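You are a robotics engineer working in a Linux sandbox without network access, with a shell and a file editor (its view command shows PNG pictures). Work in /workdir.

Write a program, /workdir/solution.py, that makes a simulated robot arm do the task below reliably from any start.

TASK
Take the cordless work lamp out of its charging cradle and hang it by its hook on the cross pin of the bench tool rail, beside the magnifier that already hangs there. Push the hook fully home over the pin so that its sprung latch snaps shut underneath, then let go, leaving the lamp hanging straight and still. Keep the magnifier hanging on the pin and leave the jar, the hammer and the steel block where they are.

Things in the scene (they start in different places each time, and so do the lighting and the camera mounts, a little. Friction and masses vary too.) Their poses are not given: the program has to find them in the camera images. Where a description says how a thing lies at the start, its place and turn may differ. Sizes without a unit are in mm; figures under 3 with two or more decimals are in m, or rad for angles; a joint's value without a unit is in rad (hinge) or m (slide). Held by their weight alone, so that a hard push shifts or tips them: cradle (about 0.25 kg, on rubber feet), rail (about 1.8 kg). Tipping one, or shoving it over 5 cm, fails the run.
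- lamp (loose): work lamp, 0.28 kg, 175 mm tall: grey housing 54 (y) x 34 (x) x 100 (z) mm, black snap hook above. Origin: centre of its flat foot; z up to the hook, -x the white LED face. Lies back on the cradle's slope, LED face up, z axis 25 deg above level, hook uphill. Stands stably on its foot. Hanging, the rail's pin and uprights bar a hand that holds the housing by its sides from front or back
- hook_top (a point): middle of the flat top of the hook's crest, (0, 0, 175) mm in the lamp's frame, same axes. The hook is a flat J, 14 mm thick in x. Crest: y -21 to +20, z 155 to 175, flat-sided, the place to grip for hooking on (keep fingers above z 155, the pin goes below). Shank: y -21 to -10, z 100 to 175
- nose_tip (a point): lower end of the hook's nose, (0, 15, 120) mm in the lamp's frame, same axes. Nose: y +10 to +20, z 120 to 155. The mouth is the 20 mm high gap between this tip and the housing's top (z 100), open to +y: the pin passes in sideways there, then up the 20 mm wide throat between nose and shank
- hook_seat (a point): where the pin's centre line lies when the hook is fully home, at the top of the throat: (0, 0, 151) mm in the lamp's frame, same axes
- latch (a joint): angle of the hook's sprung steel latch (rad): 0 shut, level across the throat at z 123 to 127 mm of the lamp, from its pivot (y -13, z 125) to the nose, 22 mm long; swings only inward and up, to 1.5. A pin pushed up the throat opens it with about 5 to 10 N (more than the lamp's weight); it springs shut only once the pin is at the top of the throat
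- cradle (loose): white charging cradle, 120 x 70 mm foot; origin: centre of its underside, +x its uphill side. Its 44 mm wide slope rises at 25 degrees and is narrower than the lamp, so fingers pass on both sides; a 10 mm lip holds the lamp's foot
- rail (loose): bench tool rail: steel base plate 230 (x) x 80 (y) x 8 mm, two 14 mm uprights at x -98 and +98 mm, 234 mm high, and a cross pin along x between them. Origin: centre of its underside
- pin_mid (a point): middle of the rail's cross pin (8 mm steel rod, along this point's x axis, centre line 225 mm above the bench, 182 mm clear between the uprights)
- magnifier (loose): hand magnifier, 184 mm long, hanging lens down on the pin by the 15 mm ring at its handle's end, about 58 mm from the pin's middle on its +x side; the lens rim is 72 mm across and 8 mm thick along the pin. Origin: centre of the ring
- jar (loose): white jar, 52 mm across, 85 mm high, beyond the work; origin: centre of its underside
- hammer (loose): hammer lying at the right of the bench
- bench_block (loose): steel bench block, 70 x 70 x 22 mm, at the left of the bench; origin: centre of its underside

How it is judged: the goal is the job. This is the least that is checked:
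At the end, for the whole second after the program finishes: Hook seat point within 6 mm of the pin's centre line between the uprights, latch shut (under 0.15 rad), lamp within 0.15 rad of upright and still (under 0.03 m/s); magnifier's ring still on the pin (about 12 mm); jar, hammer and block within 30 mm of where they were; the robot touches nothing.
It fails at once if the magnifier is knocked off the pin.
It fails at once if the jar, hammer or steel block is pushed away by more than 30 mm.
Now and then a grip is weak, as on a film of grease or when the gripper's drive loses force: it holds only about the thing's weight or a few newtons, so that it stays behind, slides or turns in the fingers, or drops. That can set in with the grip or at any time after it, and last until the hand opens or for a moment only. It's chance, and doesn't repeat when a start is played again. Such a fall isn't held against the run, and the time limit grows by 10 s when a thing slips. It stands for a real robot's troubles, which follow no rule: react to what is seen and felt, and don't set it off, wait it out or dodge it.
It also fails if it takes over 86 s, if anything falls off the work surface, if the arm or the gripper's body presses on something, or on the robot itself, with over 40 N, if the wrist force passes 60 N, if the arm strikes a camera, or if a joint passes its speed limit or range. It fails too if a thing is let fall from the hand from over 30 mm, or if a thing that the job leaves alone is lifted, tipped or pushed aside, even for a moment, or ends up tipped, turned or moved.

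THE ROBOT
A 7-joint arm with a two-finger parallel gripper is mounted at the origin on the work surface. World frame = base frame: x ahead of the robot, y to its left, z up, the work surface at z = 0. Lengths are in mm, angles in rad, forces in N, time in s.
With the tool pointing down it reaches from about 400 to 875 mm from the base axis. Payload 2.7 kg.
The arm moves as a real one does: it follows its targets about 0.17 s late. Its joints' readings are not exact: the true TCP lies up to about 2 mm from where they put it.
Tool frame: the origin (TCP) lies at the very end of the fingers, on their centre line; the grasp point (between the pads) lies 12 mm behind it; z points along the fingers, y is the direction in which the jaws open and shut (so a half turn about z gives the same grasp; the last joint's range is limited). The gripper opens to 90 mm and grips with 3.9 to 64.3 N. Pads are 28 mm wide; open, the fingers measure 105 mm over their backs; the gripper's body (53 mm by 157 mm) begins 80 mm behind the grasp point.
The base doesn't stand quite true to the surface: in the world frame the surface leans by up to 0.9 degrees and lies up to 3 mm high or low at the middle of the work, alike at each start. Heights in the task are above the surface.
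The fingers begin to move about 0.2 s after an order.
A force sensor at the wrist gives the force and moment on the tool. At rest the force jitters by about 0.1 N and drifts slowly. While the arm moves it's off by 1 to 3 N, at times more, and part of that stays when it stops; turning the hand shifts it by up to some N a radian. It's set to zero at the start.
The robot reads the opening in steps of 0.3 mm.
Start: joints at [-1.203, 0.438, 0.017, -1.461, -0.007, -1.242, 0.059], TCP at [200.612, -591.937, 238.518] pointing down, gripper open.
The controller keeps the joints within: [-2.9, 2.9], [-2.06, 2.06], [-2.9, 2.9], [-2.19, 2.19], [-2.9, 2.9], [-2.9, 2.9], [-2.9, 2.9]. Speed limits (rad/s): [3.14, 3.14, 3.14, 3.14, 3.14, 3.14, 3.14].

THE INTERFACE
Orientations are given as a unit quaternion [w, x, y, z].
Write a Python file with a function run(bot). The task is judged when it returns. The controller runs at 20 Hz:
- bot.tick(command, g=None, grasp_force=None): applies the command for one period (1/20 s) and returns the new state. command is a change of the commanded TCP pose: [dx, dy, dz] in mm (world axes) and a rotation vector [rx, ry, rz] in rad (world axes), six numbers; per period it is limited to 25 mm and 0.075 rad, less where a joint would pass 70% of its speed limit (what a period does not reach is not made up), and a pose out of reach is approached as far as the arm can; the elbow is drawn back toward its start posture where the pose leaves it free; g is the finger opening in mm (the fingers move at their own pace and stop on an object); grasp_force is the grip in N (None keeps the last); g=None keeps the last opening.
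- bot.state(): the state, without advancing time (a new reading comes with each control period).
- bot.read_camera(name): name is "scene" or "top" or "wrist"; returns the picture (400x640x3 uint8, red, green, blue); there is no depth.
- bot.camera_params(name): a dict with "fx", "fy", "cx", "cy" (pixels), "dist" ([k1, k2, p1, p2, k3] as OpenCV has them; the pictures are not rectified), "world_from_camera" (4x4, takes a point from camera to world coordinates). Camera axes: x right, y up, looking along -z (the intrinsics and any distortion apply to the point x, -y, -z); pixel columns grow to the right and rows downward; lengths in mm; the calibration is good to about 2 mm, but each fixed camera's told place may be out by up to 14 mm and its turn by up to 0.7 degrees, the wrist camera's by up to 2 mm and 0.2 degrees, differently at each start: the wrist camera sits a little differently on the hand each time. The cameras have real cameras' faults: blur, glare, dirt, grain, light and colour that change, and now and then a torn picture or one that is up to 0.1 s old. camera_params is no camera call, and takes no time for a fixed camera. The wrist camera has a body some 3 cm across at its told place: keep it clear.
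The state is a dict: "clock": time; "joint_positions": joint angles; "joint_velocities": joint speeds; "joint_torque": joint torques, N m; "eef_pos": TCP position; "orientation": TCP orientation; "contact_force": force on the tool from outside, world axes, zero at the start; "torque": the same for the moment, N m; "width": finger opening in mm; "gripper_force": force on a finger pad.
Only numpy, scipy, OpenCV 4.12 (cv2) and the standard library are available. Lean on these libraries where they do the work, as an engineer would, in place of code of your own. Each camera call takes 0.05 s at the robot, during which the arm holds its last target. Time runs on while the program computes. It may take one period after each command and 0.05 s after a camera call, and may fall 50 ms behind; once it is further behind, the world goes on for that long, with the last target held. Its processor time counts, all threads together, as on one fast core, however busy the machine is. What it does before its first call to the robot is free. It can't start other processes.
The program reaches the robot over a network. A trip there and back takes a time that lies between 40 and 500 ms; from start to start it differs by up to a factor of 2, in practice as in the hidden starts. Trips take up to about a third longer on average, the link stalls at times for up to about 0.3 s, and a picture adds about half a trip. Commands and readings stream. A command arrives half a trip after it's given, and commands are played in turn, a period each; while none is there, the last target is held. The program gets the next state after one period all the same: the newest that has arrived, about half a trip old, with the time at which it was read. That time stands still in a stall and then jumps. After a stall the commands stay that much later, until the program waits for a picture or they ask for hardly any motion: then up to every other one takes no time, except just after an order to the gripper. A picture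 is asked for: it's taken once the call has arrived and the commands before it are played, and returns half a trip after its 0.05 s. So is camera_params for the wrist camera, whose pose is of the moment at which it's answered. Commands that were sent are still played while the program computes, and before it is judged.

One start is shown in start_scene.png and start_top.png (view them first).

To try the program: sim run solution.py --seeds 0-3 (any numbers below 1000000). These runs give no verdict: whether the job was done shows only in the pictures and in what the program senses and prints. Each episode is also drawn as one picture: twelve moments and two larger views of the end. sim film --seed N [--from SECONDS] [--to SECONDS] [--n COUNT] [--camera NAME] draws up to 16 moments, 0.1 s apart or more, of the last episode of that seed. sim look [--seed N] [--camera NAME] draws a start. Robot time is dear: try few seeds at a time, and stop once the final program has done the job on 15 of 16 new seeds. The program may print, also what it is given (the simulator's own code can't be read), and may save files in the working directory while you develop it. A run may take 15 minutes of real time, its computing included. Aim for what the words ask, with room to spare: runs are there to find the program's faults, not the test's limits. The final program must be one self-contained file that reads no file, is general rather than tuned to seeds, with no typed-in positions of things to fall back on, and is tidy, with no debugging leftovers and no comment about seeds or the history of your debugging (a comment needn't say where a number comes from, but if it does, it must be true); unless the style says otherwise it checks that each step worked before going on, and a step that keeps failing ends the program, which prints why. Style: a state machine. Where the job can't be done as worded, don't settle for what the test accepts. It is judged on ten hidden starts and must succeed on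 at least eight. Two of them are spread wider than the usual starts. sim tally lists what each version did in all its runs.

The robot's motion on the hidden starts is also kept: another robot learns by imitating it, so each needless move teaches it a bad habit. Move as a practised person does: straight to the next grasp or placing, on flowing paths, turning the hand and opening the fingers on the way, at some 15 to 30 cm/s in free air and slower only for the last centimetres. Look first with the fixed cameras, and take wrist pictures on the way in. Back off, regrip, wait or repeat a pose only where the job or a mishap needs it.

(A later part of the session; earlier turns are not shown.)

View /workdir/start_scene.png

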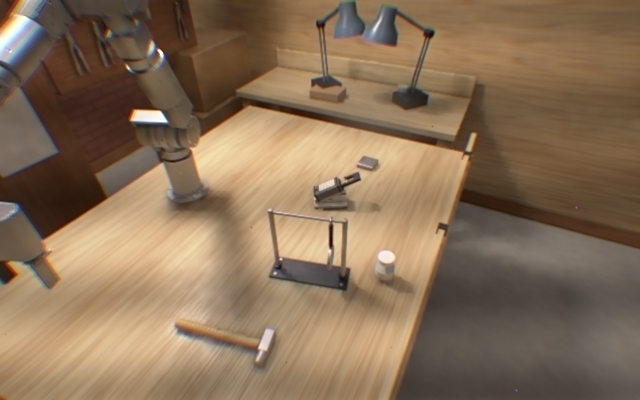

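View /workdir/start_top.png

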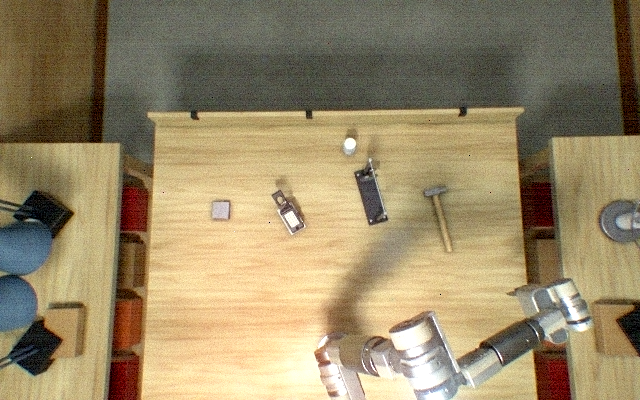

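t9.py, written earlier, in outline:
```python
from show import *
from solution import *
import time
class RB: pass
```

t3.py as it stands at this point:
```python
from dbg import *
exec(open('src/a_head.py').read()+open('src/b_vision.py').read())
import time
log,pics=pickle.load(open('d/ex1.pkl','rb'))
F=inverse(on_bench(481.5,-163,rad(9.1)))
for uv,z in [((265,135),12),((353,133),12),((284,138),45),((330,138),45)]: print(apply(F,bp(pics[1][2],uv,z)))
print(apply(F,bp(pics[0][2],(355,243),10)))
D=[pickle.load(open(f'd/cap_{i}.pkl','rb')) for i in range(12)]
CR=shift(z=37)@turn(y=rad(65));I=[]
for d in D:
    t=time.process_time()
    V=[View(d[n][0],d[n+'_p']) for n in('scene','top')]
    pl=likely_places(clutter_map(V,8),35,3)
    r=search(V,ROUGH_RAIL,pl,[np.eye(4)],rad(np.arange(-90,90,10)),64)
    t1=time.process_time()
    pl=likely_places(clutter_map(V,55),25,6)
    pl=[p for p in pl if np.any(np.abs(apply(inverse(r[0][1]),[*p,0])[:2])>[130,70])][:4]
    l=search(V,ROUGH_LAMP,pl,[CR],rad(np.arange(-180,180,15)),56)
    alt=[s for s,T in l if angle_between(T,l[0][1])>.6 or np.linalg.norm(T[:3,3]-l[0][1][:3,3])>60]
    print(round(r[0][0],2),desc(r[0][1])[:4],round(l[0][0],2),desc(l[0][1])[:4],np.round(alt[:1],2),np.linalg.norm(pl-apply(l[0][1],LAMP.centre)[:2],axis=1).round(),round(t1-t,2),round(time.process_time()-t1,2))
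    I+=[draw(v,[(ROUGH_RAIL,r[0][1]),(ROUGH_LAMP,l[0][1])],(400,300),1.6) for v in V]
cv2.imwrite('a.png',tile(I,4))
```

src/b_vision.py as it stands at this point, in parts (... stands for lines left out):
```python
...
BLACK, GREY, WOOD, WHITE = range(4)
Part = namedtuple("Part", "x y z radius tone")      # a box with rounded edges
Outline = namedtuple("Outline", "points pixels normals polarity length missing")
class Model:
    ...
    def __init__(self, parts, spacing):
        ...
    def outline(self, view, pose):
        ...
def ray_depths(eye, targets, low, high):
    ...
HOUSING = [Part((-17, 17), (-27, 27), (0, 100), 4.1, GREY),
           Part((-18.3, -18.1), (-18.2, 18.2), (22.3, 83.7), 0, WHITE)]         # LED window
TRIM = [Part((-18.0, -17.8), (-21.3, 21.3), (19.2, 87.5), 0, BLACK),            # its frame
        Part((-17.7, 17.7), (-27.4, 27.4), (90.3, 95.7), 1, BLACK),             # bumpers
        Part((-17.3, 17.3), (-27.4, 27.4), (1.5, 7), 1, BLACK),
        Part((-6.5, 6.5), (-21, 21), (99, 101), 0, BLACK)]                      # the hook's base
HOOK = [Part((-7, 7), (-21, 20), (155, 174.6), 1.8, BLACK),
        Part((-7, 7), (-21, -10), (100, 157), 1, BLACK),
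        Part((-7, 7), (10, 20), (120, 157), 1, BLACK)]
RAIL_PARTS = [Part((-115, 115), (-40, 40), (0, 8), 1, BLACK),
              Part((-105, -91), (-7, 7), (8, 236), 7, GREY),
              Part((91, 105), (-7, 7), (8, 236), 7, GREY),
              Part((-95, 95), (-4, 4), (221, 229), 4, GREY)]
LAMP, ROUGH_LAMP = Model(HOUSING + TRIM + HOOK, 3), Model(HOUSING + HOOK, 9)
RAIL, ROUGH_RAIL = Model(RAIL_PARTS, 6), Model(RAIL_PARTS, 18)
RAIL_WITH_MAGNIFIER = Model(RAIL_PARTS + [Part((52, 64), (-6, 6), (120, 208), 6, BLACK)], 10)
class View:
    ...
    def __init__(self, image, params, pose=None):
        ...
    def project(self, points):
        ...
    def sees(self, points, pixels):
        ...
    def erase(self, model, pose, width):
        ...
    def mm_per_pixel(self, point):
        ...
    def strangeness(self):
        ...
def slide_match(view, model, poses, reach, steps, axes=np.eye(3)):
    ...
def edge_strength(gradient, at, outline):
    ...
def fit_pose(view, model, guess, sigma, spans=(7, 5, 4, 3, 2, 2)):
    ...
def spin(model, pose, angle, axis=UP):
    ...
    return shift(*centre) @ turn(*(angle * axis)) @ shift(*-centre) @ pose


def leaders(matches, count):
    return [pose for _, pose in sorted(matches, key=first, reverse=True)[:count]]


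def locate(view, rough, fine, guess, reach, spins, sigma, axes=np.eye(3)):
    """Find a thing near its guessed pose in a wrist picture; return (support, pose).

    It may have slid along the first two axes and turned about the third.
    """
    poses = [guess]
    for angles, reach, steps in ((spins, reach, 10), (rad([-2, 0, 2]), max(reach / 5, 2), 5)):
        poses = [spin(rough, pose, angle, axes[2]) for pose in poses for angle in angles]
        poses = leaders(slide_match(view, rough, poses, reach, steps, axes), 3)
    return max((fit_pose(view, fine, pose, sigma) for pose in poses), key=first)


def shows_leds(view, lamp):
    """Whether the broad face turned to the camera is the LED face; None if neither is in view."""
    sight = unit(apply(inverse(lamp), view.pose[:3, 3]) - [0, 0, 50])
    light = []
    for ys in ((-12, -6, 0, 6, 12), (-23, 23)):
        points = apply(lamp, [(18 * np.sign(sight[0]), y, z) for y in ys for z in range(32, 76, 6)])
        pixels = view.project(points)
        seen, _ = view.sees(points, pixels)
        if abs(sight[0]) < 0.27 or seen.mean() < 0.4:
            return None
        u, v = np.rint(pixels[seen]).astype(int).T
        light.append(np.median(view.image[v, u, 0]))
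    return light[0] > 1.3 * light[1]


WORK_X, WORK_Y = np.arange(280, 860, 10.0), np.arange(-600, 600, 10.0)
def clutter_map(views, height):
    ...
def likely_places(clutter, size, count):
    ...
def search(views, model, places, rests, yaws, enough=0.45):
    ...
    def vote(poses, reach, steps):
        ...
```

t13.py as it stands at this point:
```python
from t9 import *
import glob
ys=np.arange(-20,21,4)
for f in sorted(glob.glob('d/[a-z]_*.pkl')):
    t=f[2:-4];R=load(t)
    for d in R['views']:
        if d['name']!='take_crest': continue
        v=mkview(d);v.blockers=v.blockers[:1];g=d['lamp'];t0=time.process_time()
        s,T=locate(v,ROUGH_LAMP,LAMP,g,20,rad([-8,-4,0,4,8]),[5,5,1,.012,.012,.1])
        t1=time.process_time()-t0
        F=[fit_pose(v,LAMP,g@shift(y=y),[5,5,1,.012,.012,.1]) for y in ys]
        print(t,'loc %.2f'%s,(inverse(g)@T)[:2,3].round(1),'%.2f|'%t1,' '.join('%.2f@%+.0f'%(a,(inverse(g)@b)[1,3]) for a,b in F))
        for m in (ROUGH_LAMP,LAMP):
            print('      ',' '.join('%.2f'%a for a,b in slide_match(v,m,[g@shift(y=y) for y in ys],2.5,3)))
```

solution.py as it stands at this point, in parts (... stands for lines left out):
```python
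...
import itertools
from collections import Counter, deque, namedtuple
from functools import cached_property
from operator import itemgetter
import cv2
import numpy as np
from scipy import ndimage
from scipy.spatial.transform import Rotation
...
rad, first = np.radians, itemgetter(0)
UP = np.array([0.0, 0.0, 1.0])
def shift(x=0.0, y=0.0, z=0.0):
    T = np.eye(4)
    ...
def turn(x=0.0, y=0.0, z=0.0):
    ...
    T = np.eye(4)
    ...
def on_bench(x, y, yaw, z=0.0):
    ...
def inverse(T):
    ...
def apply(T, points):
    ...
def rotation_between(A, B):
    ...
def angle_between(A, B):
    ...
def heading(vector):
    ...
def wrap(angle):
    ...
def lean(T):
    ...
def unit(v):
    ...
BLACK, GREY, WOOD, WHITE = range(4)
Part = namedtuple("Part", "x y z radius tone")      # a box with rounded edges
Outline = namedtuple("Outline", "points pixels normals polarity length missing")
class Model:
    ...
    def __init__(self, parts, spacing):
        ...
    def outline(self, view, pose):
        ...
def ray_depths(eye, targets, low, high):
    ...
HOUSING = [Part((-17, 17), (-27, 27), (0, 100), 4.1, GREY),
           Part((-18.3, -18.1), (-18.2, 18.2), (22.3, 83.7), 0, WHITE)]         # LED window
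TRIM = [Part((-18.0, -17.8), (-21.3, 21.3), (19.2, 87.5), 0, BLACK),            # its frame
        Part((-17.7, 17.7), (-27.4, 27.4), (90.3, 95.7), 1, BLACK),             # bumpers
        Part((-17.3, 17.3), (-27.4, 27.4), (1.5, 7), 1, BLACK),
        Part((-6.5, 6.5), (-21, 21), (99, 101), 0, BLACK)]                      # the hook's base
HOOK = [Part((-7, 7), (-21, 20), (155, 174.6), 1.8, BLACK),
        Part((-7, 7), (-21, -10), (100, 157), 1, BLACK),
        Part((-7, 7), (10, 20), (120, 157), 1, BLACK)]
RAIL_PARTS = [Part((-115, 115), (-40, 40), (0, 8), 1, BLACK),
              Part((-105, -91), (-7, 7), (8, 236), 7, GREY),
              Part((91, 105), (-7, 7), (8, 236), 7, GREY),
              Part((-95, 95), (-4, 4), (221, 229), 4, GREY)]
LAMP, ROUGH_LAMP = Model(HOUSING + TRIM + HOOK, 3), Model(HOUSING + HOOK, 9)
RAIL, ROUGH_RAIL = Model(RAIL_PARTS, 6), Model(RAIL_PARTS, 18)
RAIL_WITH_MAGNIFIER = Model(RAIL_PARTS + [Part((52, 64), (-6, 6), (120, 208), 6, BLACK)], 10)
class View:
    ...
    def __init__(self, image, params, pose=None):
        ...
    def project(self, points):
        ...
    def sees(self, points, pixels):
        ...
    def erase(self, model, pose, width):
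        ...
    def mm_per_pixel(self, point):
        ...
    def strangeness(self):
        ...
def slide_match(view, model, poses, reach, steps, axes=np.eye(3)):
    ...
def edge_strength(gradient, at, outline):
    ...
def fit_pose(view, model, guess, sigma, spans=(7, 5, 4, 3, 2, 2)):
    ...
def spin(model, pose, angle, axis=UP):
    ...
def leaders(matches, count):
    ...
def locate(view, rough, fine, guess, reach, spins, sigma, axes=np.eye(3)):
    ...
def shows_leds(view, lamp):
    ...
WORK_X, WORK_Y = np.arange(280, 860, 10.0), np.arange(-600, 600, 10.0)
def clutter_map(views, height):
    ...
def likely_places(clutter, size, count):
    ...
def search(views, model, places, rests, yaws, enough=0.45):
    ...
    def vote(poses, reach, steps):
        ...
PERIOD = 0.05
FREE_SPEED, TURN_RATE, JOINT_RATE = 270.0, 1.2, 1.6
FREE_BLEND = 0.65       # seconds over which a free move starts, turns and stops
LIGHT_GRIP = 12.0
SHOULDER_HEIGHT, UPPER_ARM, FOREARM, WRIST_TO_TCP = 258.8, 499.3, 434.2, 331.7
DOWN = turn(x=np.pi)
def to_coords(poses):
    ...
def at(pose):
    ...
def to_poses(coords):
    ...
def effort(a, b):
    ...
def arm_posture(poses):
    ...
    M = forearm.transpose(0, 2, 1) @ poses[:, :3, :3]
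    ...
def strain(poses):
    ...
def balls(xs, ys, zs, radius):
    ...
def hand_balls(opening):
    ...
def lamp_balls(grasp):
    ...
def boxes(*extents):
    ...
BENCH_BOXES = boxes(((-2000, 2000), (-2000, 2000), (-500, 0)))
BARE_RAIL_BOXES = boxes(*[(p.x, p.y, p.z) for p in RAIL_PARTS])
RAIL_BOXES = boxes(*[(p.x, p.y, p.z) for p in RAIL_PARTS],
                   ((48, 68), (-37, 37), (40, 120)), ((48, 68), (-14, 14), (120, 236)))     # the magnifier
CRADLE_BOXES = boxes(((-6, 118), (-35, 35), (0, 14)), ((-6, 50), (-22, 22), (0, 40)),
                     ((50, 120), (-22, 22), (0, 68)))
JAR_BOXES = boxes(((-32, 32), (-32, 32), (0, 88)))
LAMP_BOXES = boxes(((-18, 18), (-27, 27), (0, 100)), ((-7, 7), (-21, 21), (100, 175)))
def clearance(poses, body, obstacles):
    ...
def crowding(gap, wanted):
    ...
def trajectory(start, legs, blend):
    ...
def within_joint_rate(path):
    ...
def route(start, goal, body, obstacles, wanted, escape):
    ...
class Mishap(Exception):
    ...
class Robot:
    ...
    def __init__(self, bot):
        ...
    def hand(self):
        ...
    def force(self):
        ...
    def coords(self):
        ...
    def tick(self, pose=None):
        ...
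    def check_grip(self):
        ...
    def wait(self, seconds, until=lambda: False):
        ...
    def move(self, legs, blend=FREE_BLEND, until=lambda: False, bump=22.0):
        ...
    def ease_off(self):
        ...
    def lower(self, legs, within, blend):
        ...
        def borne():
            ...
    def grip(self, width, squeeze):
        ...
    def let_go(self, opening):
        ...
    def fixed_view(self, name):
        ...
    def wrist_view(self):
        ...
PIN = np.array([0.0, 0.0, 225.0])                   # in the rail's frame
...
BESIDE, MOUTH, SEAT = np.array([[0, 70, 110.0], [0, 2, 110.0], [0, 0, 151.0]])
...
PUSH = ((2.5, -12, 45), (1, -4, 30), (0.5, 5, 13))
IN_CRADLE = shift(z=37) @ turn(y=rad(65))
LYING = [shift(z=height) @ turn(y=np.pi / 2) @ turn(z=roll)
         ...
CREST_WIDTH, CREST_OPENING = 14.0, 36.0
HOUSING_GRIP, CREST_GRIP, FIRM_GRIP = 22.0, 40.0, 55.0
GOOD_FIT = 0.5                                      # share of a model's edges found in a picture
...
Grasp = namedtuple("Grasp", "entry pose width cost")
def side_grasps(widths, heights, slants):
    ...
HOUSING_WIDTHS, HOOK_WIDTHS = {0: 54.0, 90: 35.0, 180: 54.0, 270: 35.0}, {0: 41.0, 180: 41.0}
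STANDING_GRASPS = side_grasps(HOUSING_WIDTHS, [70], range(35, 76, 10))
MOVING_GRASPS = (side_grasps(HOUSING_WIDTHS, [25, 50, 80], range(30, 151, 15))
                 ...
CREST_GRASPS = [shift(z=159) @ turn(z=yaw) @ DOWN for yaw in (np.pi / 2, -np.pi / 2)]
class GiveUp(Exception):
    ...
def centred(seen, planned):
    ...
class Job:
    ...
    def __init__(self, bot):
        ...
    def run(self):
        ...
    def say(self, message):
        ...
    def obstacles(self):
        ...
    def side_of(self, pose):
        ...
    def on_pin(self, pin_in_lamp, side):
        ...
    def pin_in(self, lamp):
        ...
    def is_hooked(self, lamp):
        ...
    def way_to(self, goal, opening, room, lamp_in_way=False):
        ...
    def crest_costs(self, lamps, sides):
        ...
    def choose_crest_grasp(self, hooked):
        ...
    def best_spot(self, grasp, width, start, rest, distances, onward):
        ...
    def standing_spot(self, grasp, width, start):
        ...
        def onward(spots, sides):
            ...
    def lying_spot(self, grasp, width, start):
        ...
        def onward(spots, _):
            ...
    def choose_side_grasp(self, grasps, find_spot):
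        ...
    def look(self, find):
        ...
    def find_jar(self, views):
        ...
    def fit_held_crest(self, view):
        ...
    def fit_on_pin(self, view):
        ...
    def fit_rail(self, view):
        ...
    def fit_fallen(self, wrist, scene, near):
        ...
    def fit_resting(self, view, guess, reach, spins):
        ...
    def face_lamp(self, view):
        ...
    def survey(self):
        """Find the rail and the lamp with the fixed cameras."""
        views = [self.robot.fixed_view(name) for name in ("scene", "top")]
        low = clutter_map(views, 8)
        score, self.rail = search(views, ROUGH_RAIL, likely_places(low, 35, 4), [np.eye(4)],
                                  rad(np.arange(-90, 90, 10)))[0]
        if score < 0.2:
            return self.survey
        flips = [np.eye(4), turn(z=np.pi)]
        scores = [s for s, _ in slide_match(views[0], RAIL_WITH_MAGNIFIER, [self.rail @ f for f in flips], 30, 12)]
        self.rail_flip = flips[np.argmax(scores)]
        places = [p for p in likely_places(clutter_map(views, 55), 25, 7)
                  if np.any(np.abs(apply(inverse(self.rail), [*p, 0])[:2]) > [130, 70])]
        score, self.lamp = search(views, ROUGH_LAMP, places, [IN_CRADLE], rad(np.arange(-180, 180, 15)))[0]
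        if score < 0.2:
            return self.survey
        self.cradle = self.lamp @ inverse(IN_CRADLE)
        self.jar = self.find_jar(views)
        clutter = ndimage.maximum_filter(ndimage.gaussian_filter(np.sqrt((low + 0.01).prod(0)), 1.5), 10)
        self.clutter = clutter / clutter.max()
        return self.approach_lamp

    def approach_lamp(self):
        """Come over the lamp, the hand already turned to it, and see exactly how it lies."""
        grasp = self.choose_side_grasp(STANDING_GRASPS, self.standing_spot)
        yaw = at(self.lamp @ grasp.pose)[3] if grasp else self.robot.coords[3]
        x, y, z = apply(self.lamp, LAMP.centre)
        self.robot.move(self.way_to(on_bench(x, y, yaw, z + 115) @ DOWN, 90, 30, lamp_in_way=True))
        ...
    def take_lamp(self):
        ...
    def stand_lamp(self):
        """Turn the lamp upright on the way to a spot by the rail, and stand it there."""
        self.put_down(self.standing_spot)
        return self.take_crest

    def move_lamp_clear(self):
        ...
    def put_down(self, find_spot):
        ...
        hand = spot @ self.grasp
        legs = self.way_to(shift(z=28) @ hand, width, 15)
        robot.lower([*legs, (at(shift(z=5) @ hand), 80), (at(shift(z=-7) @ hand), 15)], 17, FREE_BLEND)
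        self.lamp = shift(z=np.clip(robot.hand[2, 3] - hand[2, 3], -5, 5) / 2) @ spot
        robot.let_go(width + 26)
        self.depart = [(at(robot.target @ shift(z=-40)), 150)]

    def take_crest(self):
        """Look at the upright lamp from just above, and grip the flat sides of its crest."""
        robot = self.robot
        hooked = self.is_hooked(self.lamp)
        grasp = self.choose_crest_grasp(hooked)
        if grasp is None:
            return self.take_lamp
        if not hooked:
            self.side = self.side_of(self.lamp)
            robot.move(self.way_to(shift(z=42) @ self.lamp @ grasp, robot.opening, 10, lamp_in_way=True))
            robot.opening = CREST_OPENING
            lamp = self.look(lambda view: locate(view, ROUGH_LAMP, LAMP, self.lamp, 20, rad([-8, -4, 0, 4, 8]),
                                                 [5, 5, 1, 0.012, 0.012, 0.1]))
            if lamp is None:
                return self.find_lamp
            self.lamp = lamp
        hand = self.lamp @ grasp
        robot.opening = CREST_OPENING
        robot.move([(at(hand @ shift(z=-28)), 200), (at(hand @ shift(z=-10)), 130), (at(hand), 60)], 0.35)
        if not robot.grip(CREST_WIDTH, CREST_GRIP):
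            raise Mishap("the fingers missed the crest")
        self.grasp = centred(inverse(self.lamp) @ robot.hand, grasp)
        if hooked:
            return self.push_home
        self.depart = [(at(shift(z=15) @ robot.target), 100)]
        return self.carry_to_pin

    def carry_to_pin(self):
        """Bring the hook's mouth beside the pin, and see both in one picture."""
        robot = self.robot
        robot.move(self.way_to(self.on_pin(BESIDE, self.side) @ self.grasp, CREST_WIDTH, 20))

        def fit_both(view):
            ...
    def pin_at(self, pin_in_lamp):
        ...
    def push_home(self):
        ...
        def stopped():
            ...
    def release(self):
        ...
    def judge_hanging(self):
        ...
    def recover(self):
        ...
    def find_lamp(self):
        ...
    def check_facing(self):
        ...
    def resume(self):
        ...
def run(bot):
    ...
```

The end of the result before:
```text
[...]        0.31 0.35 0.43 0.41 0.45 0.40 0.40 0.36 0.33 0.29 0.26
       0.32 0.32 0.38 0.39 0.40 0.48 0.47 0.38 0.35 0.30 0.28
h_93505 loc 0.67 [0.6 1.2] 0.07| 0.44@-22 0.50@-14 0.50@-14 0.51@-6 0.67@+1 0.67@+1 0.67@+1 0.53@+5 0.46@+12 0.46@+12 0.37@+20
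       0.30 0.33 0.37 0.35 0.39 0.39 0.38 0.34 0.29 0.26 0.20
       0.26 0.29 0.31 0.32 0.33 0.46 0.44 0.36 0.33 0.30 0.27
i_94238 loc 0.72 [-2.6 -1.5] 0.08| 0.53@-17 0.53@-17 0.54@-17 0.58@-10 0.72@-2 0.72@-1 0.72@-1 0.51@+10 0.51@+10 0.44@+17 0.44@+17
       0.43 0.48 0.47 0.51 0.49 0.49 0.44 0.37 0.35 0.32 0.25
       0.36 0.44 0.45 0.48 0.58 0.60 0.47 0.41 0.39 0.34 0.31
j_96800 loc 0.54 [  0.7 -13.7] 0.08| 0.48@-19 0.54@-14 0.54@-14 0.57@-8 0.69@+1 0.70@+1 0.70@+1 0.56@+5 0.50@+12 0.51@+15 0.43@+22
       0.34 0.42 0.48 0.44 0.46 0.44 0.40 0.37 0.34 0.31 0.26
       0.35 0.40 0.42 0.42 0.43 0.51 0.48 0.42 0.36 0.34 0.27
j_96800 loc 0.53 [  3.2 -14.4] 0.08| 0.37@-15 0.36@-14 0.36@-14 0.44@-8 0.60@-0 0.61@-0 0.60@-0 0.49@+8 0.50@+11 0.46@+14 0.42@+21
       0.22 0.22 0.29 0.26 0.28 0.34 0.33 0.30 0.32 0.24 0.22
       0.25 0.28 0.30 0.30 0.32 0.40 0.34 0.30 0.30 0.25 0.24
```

```bash
cd /workdir && python3 - <<'E'
p='src/b_vision.py';s=open(p).read()
old=s[s.index("def locate("):s.index("def shows_leds")]
new='''def refit(view, model, fit, sigma):
    """Start a (support, pose) fit again to each side: it may have locked on a neighbouring edge."""
    pose = fit[1]
    level_axes = np.eye(3)[np.argsort(np.abs(pose[2, :3]))[:2]]
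    starts = [pose @ shift(*(distance * axis)) for axis in level_axes for distance in (-14, -7, 7, 14)]
    support, start = max((fit_pose(view, model, start, sigma, (6, 4, 2)) for start in starts), key=first)
    return max(fit, fit_pose(view, model, start, sigma, (3, 2, 2)), key=first)


def locate(view, rough, fine, guess, reach, spins, sigma):
    """Find a thing that has slid and turned on the bench from its guessed pose; return (support, pose)."""
    poses = [guess]
    for model, angles, reach, steps in ((rough, spins, reach, 10), (fine, rad([-2, 0, 2]), max(reach / 5, 2), 5)):
        poses = [spin(model, pose, angle) for pose in poses for angle in angles]
        poses = leaders(slide_match(view, model, poses, reach, steps), 3)
    return max((fit_pose(view, fine, pose, sigma) for pose in poses), key=first)


'''
open('src/new_loc.txt','w').write(new)
E
grep -n "axes\|spin(" src/*.py | grep -v "world axes"
cat > t14.py <<'E'
from t9 import *
import glob, solution
exec(open('src/new_loc.txt').read().replace('def locate','def locate2'))
for f in sorted(glob.glob('d/[a-z]_*.pkl')+glob.glob('d/r2*.pkl')):
    t=f[2:-4];R=load(t)
    for d in R['views']:
        if d['last_row']>390: continue
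        v=mkview(d);g=d['lamp']
        if d['name']=='take_crest': a=(ROUGH_LAMP,LAMP,g,20,rad([-8,-4,0,4,8]),[5,5,1,.012,.012,.1])
        elif d['name']=='approach_lamp': a=(ROUGH_LAMP,LAMP,g,40,rad([-15,-7,0,7,15]),[10,10,3,.02,.02,.1])
        elif d['name']=='carry_to_pin':
            g=d['rail'];g=on_bench(*g[:2,3],heading(g[:3,0]));a=(ROUGH_RAIL,RAIL,g,36,rad([-6,-3,0,3,6]),[10,10,3,.01,.01,.1])
        else: continue
        f0=locate(v,*a);t0=time.process_time();f1=refit(v,a[1],f0,a[-1]);t1=time.process_time()-t0
        f2=locate2(v,*a);f3=locate(v,a[1],*a[1:])
        print(t,'%-14s'%d['name'],' | '.join('%.2f %s'%(s,(inverse(f1[1])@T)[:3,3].round(1)) for s,T in(f0,f1,f2,f3)),'%.2f'%t1)
E
python3 t14.py 2>&1 | grep -v Gimb
```

```bash
cd /workdir && cat > t15.py <<'E'
from t9 import *
import glob
for f in sorted(glob.glob('d/[a-z]_*.pkl')):
    t=f[2:-4];R=load(t)
    for d in R['views']:
        if d['name']!='carry_to_pin': continue
        v=mkview(d);v.blockers=v.blockers[:1];e=d['hand']@inverse(d['grasp']);print(t,round(d['t'],1))
        for slide in (0,6,12):
            out=[]
            for y in (-14,-7,0,7,14):
                poses=[e@shift(y=y,z=167-slide)@turn(x=sw)@shift(z=-167) for sw in rad(np.linspace(-2.4,2.4,7))]
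                sc,P=max(slide_match(v,LAMP,poses,4,8,e[:3,:3].T),key=first)
                s,P=fit_pose(v,LAMP,P,[1.5,1.5,.5,.01,.01,.01],(2,2))
                D=inverse(e)@P
                out.append('%.2f/%.2f y%+5.1f r%+.1f'%(sc,s,apply(D,[0,0,167])[1],np.degrees(Rotation.from_matrix(D[:3,:3]).as_rotvec()[0])))
            print('   ',slide,' | '.join(out))
E
python3 t15.py 2>/dev/null
```

```text
src/b_vision.py:150:def slide_match(view, model, poses, reach, steps, axes=np.eye(3)):
src/b_vision.py:151:    """Slide each pose by up to `reach` along the first two axes; return its best (score, pose)."""
src/b_vision.py:162:        slope = view.project(outline.points[:, None] + axes[:2]) - outline.pixels[:, None]
src/b_vision.py:166:        matches.append((float(score.max()), shift(*slides[score.argmax()] @ axes[:2]) @ pose))
src/b_vision.py:215:def spin(model, pose, angle, axis=UP):
src/b_vision.py:224:def locate(view, rough, fine, guess, reach, spins, sigma, axes=np.eye(3)):
src/b_vision.py:227:    It may have slid along the first two axes and turned about the third.
src/b_vision.py:231:        poses = [spin(rough, pose, angle, axes[2]) for pose in poses for angle in angles]
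src/b_vision.py:232:        poses = leaders(slide_match(view, rough, poses, reach, steps, axes), 3)
src/b_vision.py:296:    return vote([spin(model, pose, step * k / 3) for _, pose in found[:4] for k in range(-2, 3)], 28, 9)
a_96697 take_crest     0.59 [ 0.1 -8.8  0. ] | 0.65 [0. 0. 0.] | 0.59 [ 0.1 -8.8  0. ] | 0.63 [ 0.  -0.7 -0. ] 0.07
a_96697 carry_to_pin   0.78 [ 0.  0. -0.] | 0.78 [ 0.  0. -0.] | 0.78 [ 0.1  0.  -0. ] | 0.78 [ 0.1  0.  -0.1] 0.05
b_93636 approach_lamp  0.83 [-0.  0.  0.] | 0.83 [-0.  0.  0.] | 0.83 [-0. -0.  0.] | 0.83 [-0. -0.  0.] 0.07
b_93636 take_crest     0.13 [ 0.3 14.6 -0. ] | 0.13 [ 0.  0. -0.] | 0.13 [ 0.3 14.6 -0. ] | 0.18 [ 2.8 10.8  0. ] 0.07
b_93636 take_crest     0.12 [ 0. -0.  0.] | 0.12 [ 0. -0.  0.] | 0.13 [0.8 1.5 0. ] | 0.15 [ 2.9 -0.1  0. ] 0.07
b_93636 take_crest     0.72 [-0.  0. -0.] | 0.72 [-0.  0. -0.] | 0.71 [0. 0. 0.] | 0.71 [0. 0. 0.] 0.07
b_93636 carry_to_pin   0.82 [ 0.  0. -0.] | 0.82 [ 0.  0. -0.] | 0.82 [ 0.  0. -0.] | 0.82 [ 0.  0. -0.] 0.06
c_96717 approach_lamp  0.81 [-0.  0.  0.] | 0.81 [-0.  0.  0.] | 0.81 [-0.  0.  0.] | 0.81 [-0.  0.  0.] 0.08
c_96717 take_crest     0.71 [ 0. -0.  0.] | 0.71 [ 0. -0.  0.] | 0.71 [-0.  0.  0.] | 0.71 [-0. -0. -0.] 0.07
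c_96717 take_crest     0.74 [-0. -0.  0.] | 0.74 [-0. -0.  0.] | 0.74 [-0.  0.  0.] | 0.74 [-0.  0.  0.] 0.07
c_96717 carry_to_pin   0.84 [-0.  0.  0.] | 0.84 [-0.  0.  0.] | 0.84 [-0.  0.  0.] | 0.84 [-0.  0.  0.] 0.06
d_92939 approach_lamp  0.79 [0. 0. 0.] | 0.79 [0. 0. 0.] | 0.79 [-0.  0.  0.] | 0.79 [-0.  0.  0.] 0.08
d_92939 take_crest     0.72 [0. 0. 0.] | 0.72 [0. 0. 0.] | 0.72 [0.1 0.  0. ] | 0.72 [0.1 0.  0. ] 0.07
d_92939 carry_to_pin   0.70 [-0.  0.  0.] | 0.70 [-0.  0.  0.] | 0.71 [-0.  0.  0.] | 0.71 [-0. -0.  0.] 0.05
e_97397 approach_lamp  0.82 [0. 0. 0.] | 0.82 [0. 0. 0.] | 0.82 [ 0.  0. -0.] | 0.82 [ 0.  0. -0.] 0.08
e_97397 take_crest     0.72 [0. 0. 0.] | 0.72 [0. 0. 0.] | 0.72 [-0.  0.  0.] | 0.72 [-0.  0.  0.] 0.07
e_97397 take_crest     0.75 [ 0. -0.  0.] | 0.75 [ 0. -0.  0.] | 0.75 [ 0. -0.  0.] | 0.75 [ 0. -0.  0.] 0.07
e_97397 carry_to_pin   0.75 [ 0.  -0.   0.1] | 0.75 [0. 0. 0.] | 0.75 [ 0.  -0.   0.1] | 0.75 [ 0.  -0.   0.1] 0.05
e_97397 take_crest     0.74 [0. 0. 0.] | 0.74 [0. 0. 0.] | 0.74 [-0.  -0.  -0.1] | 0.74 [-0. -0. -0.] 0.07
e_97397 carry_to_pin   0.64 [0. 0. 0.] | 0.64 [0. 0. 0.] | 0.64 [0. 0. 0.] | 0.64 [0. 0. 0.] 0.05
f_94348 approach_lamp  0.77 [ 0. -0.  0.] | 0.77 [ 0. -0.  0.] | 0.77 [ 0. -0.  0.] | 0.77 [ 0. -0.  0.] 0.07
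f_94348 take_crest     0.68 [-0.  0.  0.] | 0.68 [-0.  0.  0.] | 0.68 [-0.  -0.1  0. ] | 0.68 [-0.  -0.1  0. ] 0.07
f_94348 carry_to_pin   0.84 [-0.1 -0.4  0.1] | 0.85 [-0.  0.  0.] | 0.84 [-0.1 -0.4  0.1] | 0.84 [-0.1 -0.4  0.1] 0.05
f_97412 approach_lamp  0.82 [ 0. -0.  0.] | 0.82 [ 0. -0.  0.] | 0.82 [-0. -0. -0.] | 0.82 [-0. -0. -0.] 0.07
f_97412 take_crest     0.71 [0. 0. 0.] | 0.71 [0. 0. 0.] | 0.71 [ 0. -0.  0.] | 0.72 [ 0.  -0.1  0.1] 0.07
f_97412 carry_to_pin   0.80 [-0.1  0.1  0.6] | 0.80 [-0. -0.  0.] | 0.80 [-0.1  0.1  0.6] | 0.80 [-0.1  0.1  0.5] 0.06
g_93195 approach_lamp  0.82 [-0.  0.  0.] | 0.82 [-0.  0.  0.] | 0.82 [-0.  0.  0.] | 0.82 [-0.  0.  0.] 0.08
g_93195 take_crest     0.75 [ 0.  0. -0.] | 0.75 [ 0.  0. -0.] | 0.75 [-0.1  0.  -0. ] | 0.75 [-0.1  0.  -0. ] 0.07
g_93195 carry_to_pin   0.78 [ 0. -0.  0.] | 0.78 [ 0. -0.  0.] | 0.78 [-0.  0.  0.] | 0.78 [-0.  0.  0.] 0.06
g_93195 take_crest     0.63 [-0.  0. -0.] | 0.63 [-0.  0. -0.] | 0.63 [0. 0. 0.] | 0.63 [0. 0. 0.] 0.07
g_93195 carry_to_pin   0.80 [ 0. -0.  0.] | 0.80 [ 0. -0.  0.] | 0.80 [ 0.  0. -0.] | 0.80 [ 0.  0. -0.] 0.06
h_93505 approach_lamp  0.81 [0. 0. 0.] | 0.81 [0. 0. 0.] | 0.81 [-0.  0. -0.] | 0.81 [-0.  0. -0.] 0.08
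h_93505 take_crest     0.69 [ 0. -0. -0.] | 0.69 [ 0. -0. -0.] | 0.69 [-0. -0. -0.] | 0.69 [-0. -0. -0.] 0.07
h_93505 approach_lamp  0.76 [-0.  0.  0.] | 0.76 [-0.  0.  0.] | 0.76 [-0.  0.  0.] | 0.76 [-0.  0.  0.] 0.08
h_93505 take_crest     0.67 [-0.  0.  0.] | 0.67 [-0.  0.  0.] | 0.67 [0. 0. 0.] | 0.67 [-0.  0.  0.] 0.07
h_93505 carry_to_pin   0.74 [ 3.1 -0.  -0.5] | 0.74 [ 0. -0.  0.] | 0.74 [ 3.  -0.  -0.5] | 0.74 [ 3.  -0.  -0.5] 0.06
i_94238 approach_lamp  0.84 [-0. -0. -0.] | 0.84 [-0. -0. -0.] | 0.84 [-0.  0.  0.] | 0.84 [-0.  0.  0.] 0.08
i_94238 take_crest     0.72 [ 0. -0.  0.] | 0.72 [ 0. -0.  0.] | 0.72 [0.  0.1 0. ] | 0.72 [0. 0. 0.] 0.07
i_94238 carry_to_pin   0.82 [-0.  0.  0.] | 0.82 [-0.  0.  0.] | 0.82 [-0.  0.  0.] | 0.82 [-0.  0.  0.] 0.05
j_96800 approach_lamp  0.80 [-0. -0.  0.] | 0.80 [-0. -0.  0.] | 0.80 [0. 0. 0.] | 0.80 [-0. -0.  0.] 0.07
j_96800 take_crest     0.54 [  0.3 -15.    0.2] | 0.71 [0. 0. 0.] | 0.70 [ 0.4 -0.1  0.1] | 0.70 [ 0.4 -0.1  0.1] 0.07
j_96800 carry_to_pin   0.77 [ 0. -0.  0.] | 0.77 [ 0. -0.  0.] | 0.77 [ 0. -0.  0.] | 0.77 [ 0. -0.  0.] 0.05
j_96800 take_crest     0.53 [ -0.  -13.5   0.1] | 0.65 [-0. -0.  0.] | 0.64 [0.4 0.5 0.1] | 0.65 [0.4 0.5 0.1] 0.07
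j_96800 carry_to_pin   0.79 [0. 0. 0.] | 0.79 [0. 0. 0.] | 0.79 [0. 0. 0.] | 0.79 [0. 0. 0.] 0.06
j_96800 carry_to_pin   0.79 [-0. -0.  0.] | 0.79 [-0. -0.  0.] | 0.79 [-0. -0.  0.] | 0.79 [-0. -0.  0.] 0.06
r2_93314 take_crest     0.71 [0. 0. 0.] | 0.71 [0. 0. 0.] | 0.71 [0. 0. 0.] | 0.71 [0. 0. 0.] 0.07
r2_93314 carry_to_pin   0.76 [ 0.  -0.1 -0.2] | 0.77 [0. 0. 0.] | 0.76 [ 0.  -0.1 -0.2] | 0.76 [ 0.  -0.1 -0.2] 0.05
r2_95274 take_crest     0.72 [0. 0. 0.] | 0.72 [0. 0. 0.] | 0.72 [-0.  0.  0.] | 0.72 [-0.  0.  0.] 0.08
r2_95274 carry_to_pin   0.65 [0. 0. 0.] | 0.65 [0. 0. 0.] | 0.65 [0. 0. 0.] | 0.65 [0. 0. 0.] 0.05
r2_97538 take_crest     0.69 [ 0. -0.  0.] | 0.69 [ 0. -0.  0.] | 0.69 [-0.  0.  0.] | 0.70 [0. 0. 0.] 0.07
r2_97538 carry_to_pin   0.82 [-0.  0.  0.] | 0.82 [-0.  0.  0.] | 0.82 [-0.  0.  0.] | 0.82 [-0.  0.  0.] 0.05
r2_97911 take_crest     0.71 [ 0. -0. -0.] | 0.71 [ 0. -0. -0.] | 0.71 [-0.  0.  0.] | 0.71 [0. 0. 0.] 0.07
r2_97911 carry_to_pin   0.78 [-0.  0.  0.] | 0.78 [-0.  0.  0.] | 0.78 [ 0.  0. -0.] | 0.78 [ 0.  0. -0.] 0.05
```

```text
a_96697 24.4
    0 0.34/0.46 y-12.1 r+2.4 | 0.49/0.59 y -6.7 r+2.4 | 0.54/0.65 y -1.3 r+0.6 | 0.45/0.53 y +2.6 r-0.9 | 0.34/0.40 y+10.1 r-2.4
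    6 0.32/0.36 y-13.2 r+2.4 | 0.46/0.52 y -4.8 r+1.5 | 0.48/0.55 y -2.7 r+0.7 | 0.42/0.43 y +5.7 r-2.4 | 0.32/0.38 y+14.6 r-2.4
    12 0.30/0.44 y -9.1 r+2.5 | 0.40/0.50 y -3.7 r+0.7 | 0.42/0.50 y -3.7 r+0.7 | 0.38/0.41 y +5.0 r-2.4 | 0.30/0.34 y+11.7 r-0.8
b_93636 40.1
    0 0.37/0.51 y-10.9 r+2.4 | 0.54/0.66 y -6.0 r+2.3 | 0.61/0.70 y -0.0 r+0.1 | 0.50/0.55 y +4.4 r-1.6 | 0.38/0.46 y+11.0 r-2.4
    6 0.34/0.46 y-12.2 r+2.4 | 0.49/0.54 y -5.2 r+1.6 | 0.55/0.62 y -1.0 r+0.0 | 0.47/0.48 y +3.4 r-1.5 | 0.34/0.38 y+14.8 r-2.4
    12 0.29/0.28 y-10.3 r+2.4 | 0.46/0.48 y -3.2 r+0.6 | 0.48/0.49 y -2.2 r+0.1 | 0.40/0.40 y +5.1 r-2.4 | 0.32/0.34 y+12.8 r-1.6
c_96717 25.6
    0 0.42/0.54 y-11.9 r-1.6 | 0.60/0.70 y -5.3 r+1.6 | 0.67/0.75 y -0.1 r-0.1 | 0.57/0.62 y +3.5 r-1.5 | 0.42/0.47 y+10.6 r-2.4
    6 0.41/0.55 y-10.2 r-2.6 | 0.56/0.61 y -7.6 r+2.3 | 0.61/0.65 y -1.2 r-0.1 | 0.51/0.57 y +5.4 r-2.5 | 0.38/0.42 y +9.7 r-2.4
    12 0.39/0.53 y -9.1 r+2.4 | 0.53/0.58 y -3.3 r+0.4 | 0.54/0.58 y -3.3 r+0.4 | 0.45/0.43 y +4.6 r-2.5 | 0.37/0.37 y+13.2 r-2.4
d_92939 17.5
    0 0.39/0.48 y-11.5 r+1.6 | 0.59/0.69 y -2.0 r+0.5 | 0.65/0.70 y -2.0 r+0.5 | 0.53/0.56 y +5.6 r-2.4 | 0.41/0.44 y +9.6 r-2.4
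    6 0.39/0.50 y -9.1 r+2.5 | 0.56/0.55 y -3.5 r+0.7 | 0.57/0.55 y -3.5 r+0.7 | 0.49/0.48 y +4.8 r-2.4 | 0.36/0.35 y+13.8 r-2.4
    12 0.41/0.41 y -9.4 r+2.4 | 0.47/0.45 y -3.7 r+0.2 | 0.47/0.45 y -3.7 r+0.2 | 0.43/0.43 y +3.5 r-2.3 | 0.33/0.36 y+13.0 r-2.4
e_97397 24.9
    0 0.39/0.56 y-11.2 r+2.4 | 0.57/0.69 y -6.3 r+2.2 | 0.66/0.73 y -0.0 r-0.2 | 0.55/0.59 y +3.9 r-1.5 | 0.43/0.47 y+10.5 r-2.4
    6 0.42/0.57 y -9.8 r-0.1 | 0.54/0.66 y -3.3 r+0.8 | 0.58/0.69 y -1.4 r+0.0 | 0.51/0.60 y +5.8 r-2.5 | 0.39/0.50 y+11.3 r-0.1
    12 0.38/0.52 y-11.8 r-2.6 | 0.50/0.60 y -3.5 r+0.6 | 0.51/0.59 y -2.7 r+0.1 | 0.43/0.49 y +4.6 r-2.4 | 0.35/0.47 y+11.4 r-0.8
e_97397 45.5
    0 0.42/0.61 y-11.4 r+2.3 | 0.55/0.67 y -6.7 r+2.4 | 0.65/0.65 y -0.3 r+0.0 | 0.54/0.56 y +2.5 r-2.4 | 0.41/0.48 y+10.4 r-2.4
    6 0.42/0.55 y-10.9 r-2.6 | 0.58/0.68 y -3.4 r+1.2 | 0.62/0.70 y -2.7 r+0.8 | 0.51/0.56 y +3.5 r-1.5 | 0.41/0.49 y+10.5 r-2.4
    12 0.40/0.53 y-12.6 r-2.6 | 0.52/0.60 y -3.8 r+0.8 | 0.50/0.59 y -3.8 r+0.8 | 0.45/0.50 y +4.6 r-2.3 | 0.34/0.41 y+11.8 r-0.8
f_94348 16.8
    0 0.41/0.57 y-13.4 r+2.8 | 0.44/0.56 y -3.3 r-0.7 | 0.50/0.66 y -0.5 r-1.6 | 0.38/0.50 y +7.0 r+2.4 | 0.31/0.45 y+11.2 r+0.9
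    6 0.39/0.49 y-12.0 r+2.6 | 0.40/0.52 y -4.8 r+0.1 | 0.49/0.63 y +1.7 r-2.4 | 0.40/0.60 y +2.0 r-2.4 | 0.31/0.40 y+10.2 r+1.6
    12 0.38/0.45 y-10.9 r+2.5 | 0.39/0.47 y -4.1 r+0.1 | 0.44/0.52 y +2.7 r-2.4 | 0.45/0.52 y +2.7 r-2.4 | 0.30/0.36 y+11.2 r+1.7
f_97412 17.4
    0 0.35/0.45 y-10.9 r+2.5 | 0.42/0.54 y -3.1 r+0.8 | 0.50/0.67 y +0.6 r-0.5 | 0.44/0.60 y +6.4 r-2.5 | 0.31/0.44 y+10.3 r+2.3
    6 0.34/0.47 y -9.8 r+2.4 | 0.41/0.58 y -5.1 r+1.8 | 0.48/0.64 y +1.9 r-0.7 | 0.48/0.60 y +2.7 r-1.2 | 0.30/0.45 y+11.0 r+2.4
    12 0.33/0.44 y -9.8 r+2.4 | 0.43/0.59 y -3.9 r+1.7 | 0.47/0.65 y +3.2 r-0.8 | 0.47/0.65 y +3.2 r-0.8 | 0.33/0.46 y+14.5 r+1.6
g_93195 18.4
    0 0.38/0.43 y-10.1 r-2.5 | 0.58/0.54 y -6.6 r+2.3 | 0.63/0.61 y -0.6 r+0.1 | 0.55/0.52 y +3.1 r-1.4 | 0.43/0.40 y+10.2 r-2.4
    6 0.35/0.35 y-11.0 r-2.6 | 0.54/0.47 y -2.3 r+0.4 | 0.53/0.46 y -1.6 r+0.0 | 0.48/0.44 y +5.5 r-2.5 | 0.36/0.35 y +9.2 r-2.4
    12 0.39/0.59 y -9.5 r+2.5 | 0.48/0.42 y -3.6 r+0.6 | 0.49/0.62 y -2.9 r+0.1 | 0.41/0.40 y +4.2 r-2.4 | 0.31/0.31 y+12.2 r-1.6
g_93195 40.7
    0 0.39/0.45 y -9.2 r-2.5 | 0.61/0.61 y -6.3 r+2.5 | 0.65/0.65 y -0.8 r+0.7 | 0.53/0.54 y +2.6 r-0.7 | 0.38/0.40 y+10.0 r-1.6
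    6 0.36/0.45 y-10.2 r-2.5 | 0.53/0.54 y -2.6 r+1.1 | 0.55/0.53 y -1.9 r+0.7 | 0.45/0.43 y +4.1 r-1.5 | 0.35/0.35 y +9.8 r-2.4
    12 0.34/0.40 y-11.7 r-2.4 | 0.47/0.51 y -3.1 r+0.8 | 0.47/0.49 y -3.0 r+0.8 | 0.40/0.43 y +3.8 r-1.7 | 0.33/0.38 y+14.2 r-2.4
h_93505 39.6
    0 0.44/0.50 y-11.7 r+2.4 | 0.59/0.68 y -7.0 r+2.4 | 0.62/0.72 y -0.8 r+0.1 | 0.50/0.58 y +4.0 r-1.6 | 0.40/0.46 y+10.1 r-2.4
    6 0.42/0.43 y-11.5 r-2.5 | 0.55/0.61 y -2.6 r+0.6 | 0.55/0.60 y -2.6 r+0.6 | 0.47/0.53 y +5.3 r-2.4 | 0.35/0.43 y+13.2 r-1.6
    12 0.39/0.40 y-12.9 r-2.4 | 0.50/0.54 y -3.9 r+0.7 | 0.49/0.56 y -3.1 r+0.2 | 0.42/0.46 y +4.3 r-2.4 | 0.32/0.37 y+11.3 r-0.8
i_94238 16.4
    0 0.40/0.41 y-11.1 r+2.4 | 0.62/0.64 y -6.2 r+2.4 | 0.67/0.72 y -0.2 r+0.2 | 0.53/0.58 y +4.6 r-1.5 | 0.40/0.48 y+10.9 r-2.4
    6 0.41/0.45 y-10.6 r-2.5 | 0.57/0.59 y -2.6 r+1.0 | 0.59/0.57 y -2.0 r+0.6 | 0.48/0.48 y +4.0 r-1.6 | 0.37/0.43 y+11.9 r+0.0
    12 0.38/0.35 y-11.7 r-2.5 | 0.52/0.64 y -3.2 r+0.7 | 0.51/0.49 y -2.5 r+0.3 | 0.42/0.41 y +4.8 r-2.3 | 0.33/0.38 y+12.1 r-0.8
j_96800 18.1
    0 0.42/0.54 y-17.0 r+1.7 | 0.43/0.53 y -5.8 r-0.9 | 0.48/0.58 y +2.5 r-0.1 | 0.58/0.70 y +7.4 r+2.5 | 0.61/0.73 y+12.8 r+0.7
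    6 0.38/0.51 y-16.1 r+2.4 | 0.39/0.51 y -7.4 r-0.8 | 0.41/0.54 y +3.4 r-0.8 | 0.51/0.61 y+11.3 r+1.2 | 0.53/0.61 y+11.3 r+1.2
    12 0.38/0.51 y-10.1 r-0.1 | 0.39/0.51 y -8.7 r-0.7 | 0.42/0.60 y +2.4 r-0.8 | 0.47/0.67 y+11.0 r+0.9 | 0.49/0.67 y+11.0 r+0.9
j_96800 38.6
    0 0.45/0.56 y-13.2 r+2.4 | 0.46/0.53 y-11.1 r+1.6 | 0.51/0.56 y -3.0 r+2.4 | 0.58/0.69 y+10.4 r-2.3 | 0.60/0.69 y+10.4 r-2.3
    6 0.42/0.50 y-14.6 r+2.5 | 0.41/0.47 y -4.0 r+2.5 | 0.47/0.47 y -4.0 r+2.5 | 0.54/0.62 y +9.3 r-2.3 | 0.56/0.62 y +9.5 r-2.3
    12 0.41/0.49 y-15.9 r+2.5 | 0.40/0.47 y -3.5 r-1.7 | 0.41/0.50 y +4.4 r-0.8 | 0.47/0.59 y +7.3 r-1.7 | 0.47/0.58 y+14.5 r-0.8
j_96800 42.9
    0 0.44/0.57 y-10.4 r+0.0 | 0.46/0.57 y-10.4 r+0.0 | 0.56/0.65 y +4.5 r+2.2 | 0.60/0.68 y +5.8 r+1.6 | 0.62/0.71 y+13.1 r-0.9
    6 0.42/0.51 y-13.0 r+0.7 | 0.43/0.48 y -5.1 r+1.5 | 0.52/0.60 y +3.6 r+2.2 | 0.56/0.60 y +3.6 r+2.2 | 0.62/0.68 y+17.1 r-2.6
    12 0.41/0.51 y-14.7 r+0.8 | 0.43/0.50 y -6.8 r+1.7 | 0.47/0.56 y +2.3 r+2.3 | 0.49/0.60 y+11.0 r-0.9 | 0.53/0.63 y+16.3 r-2.6
```

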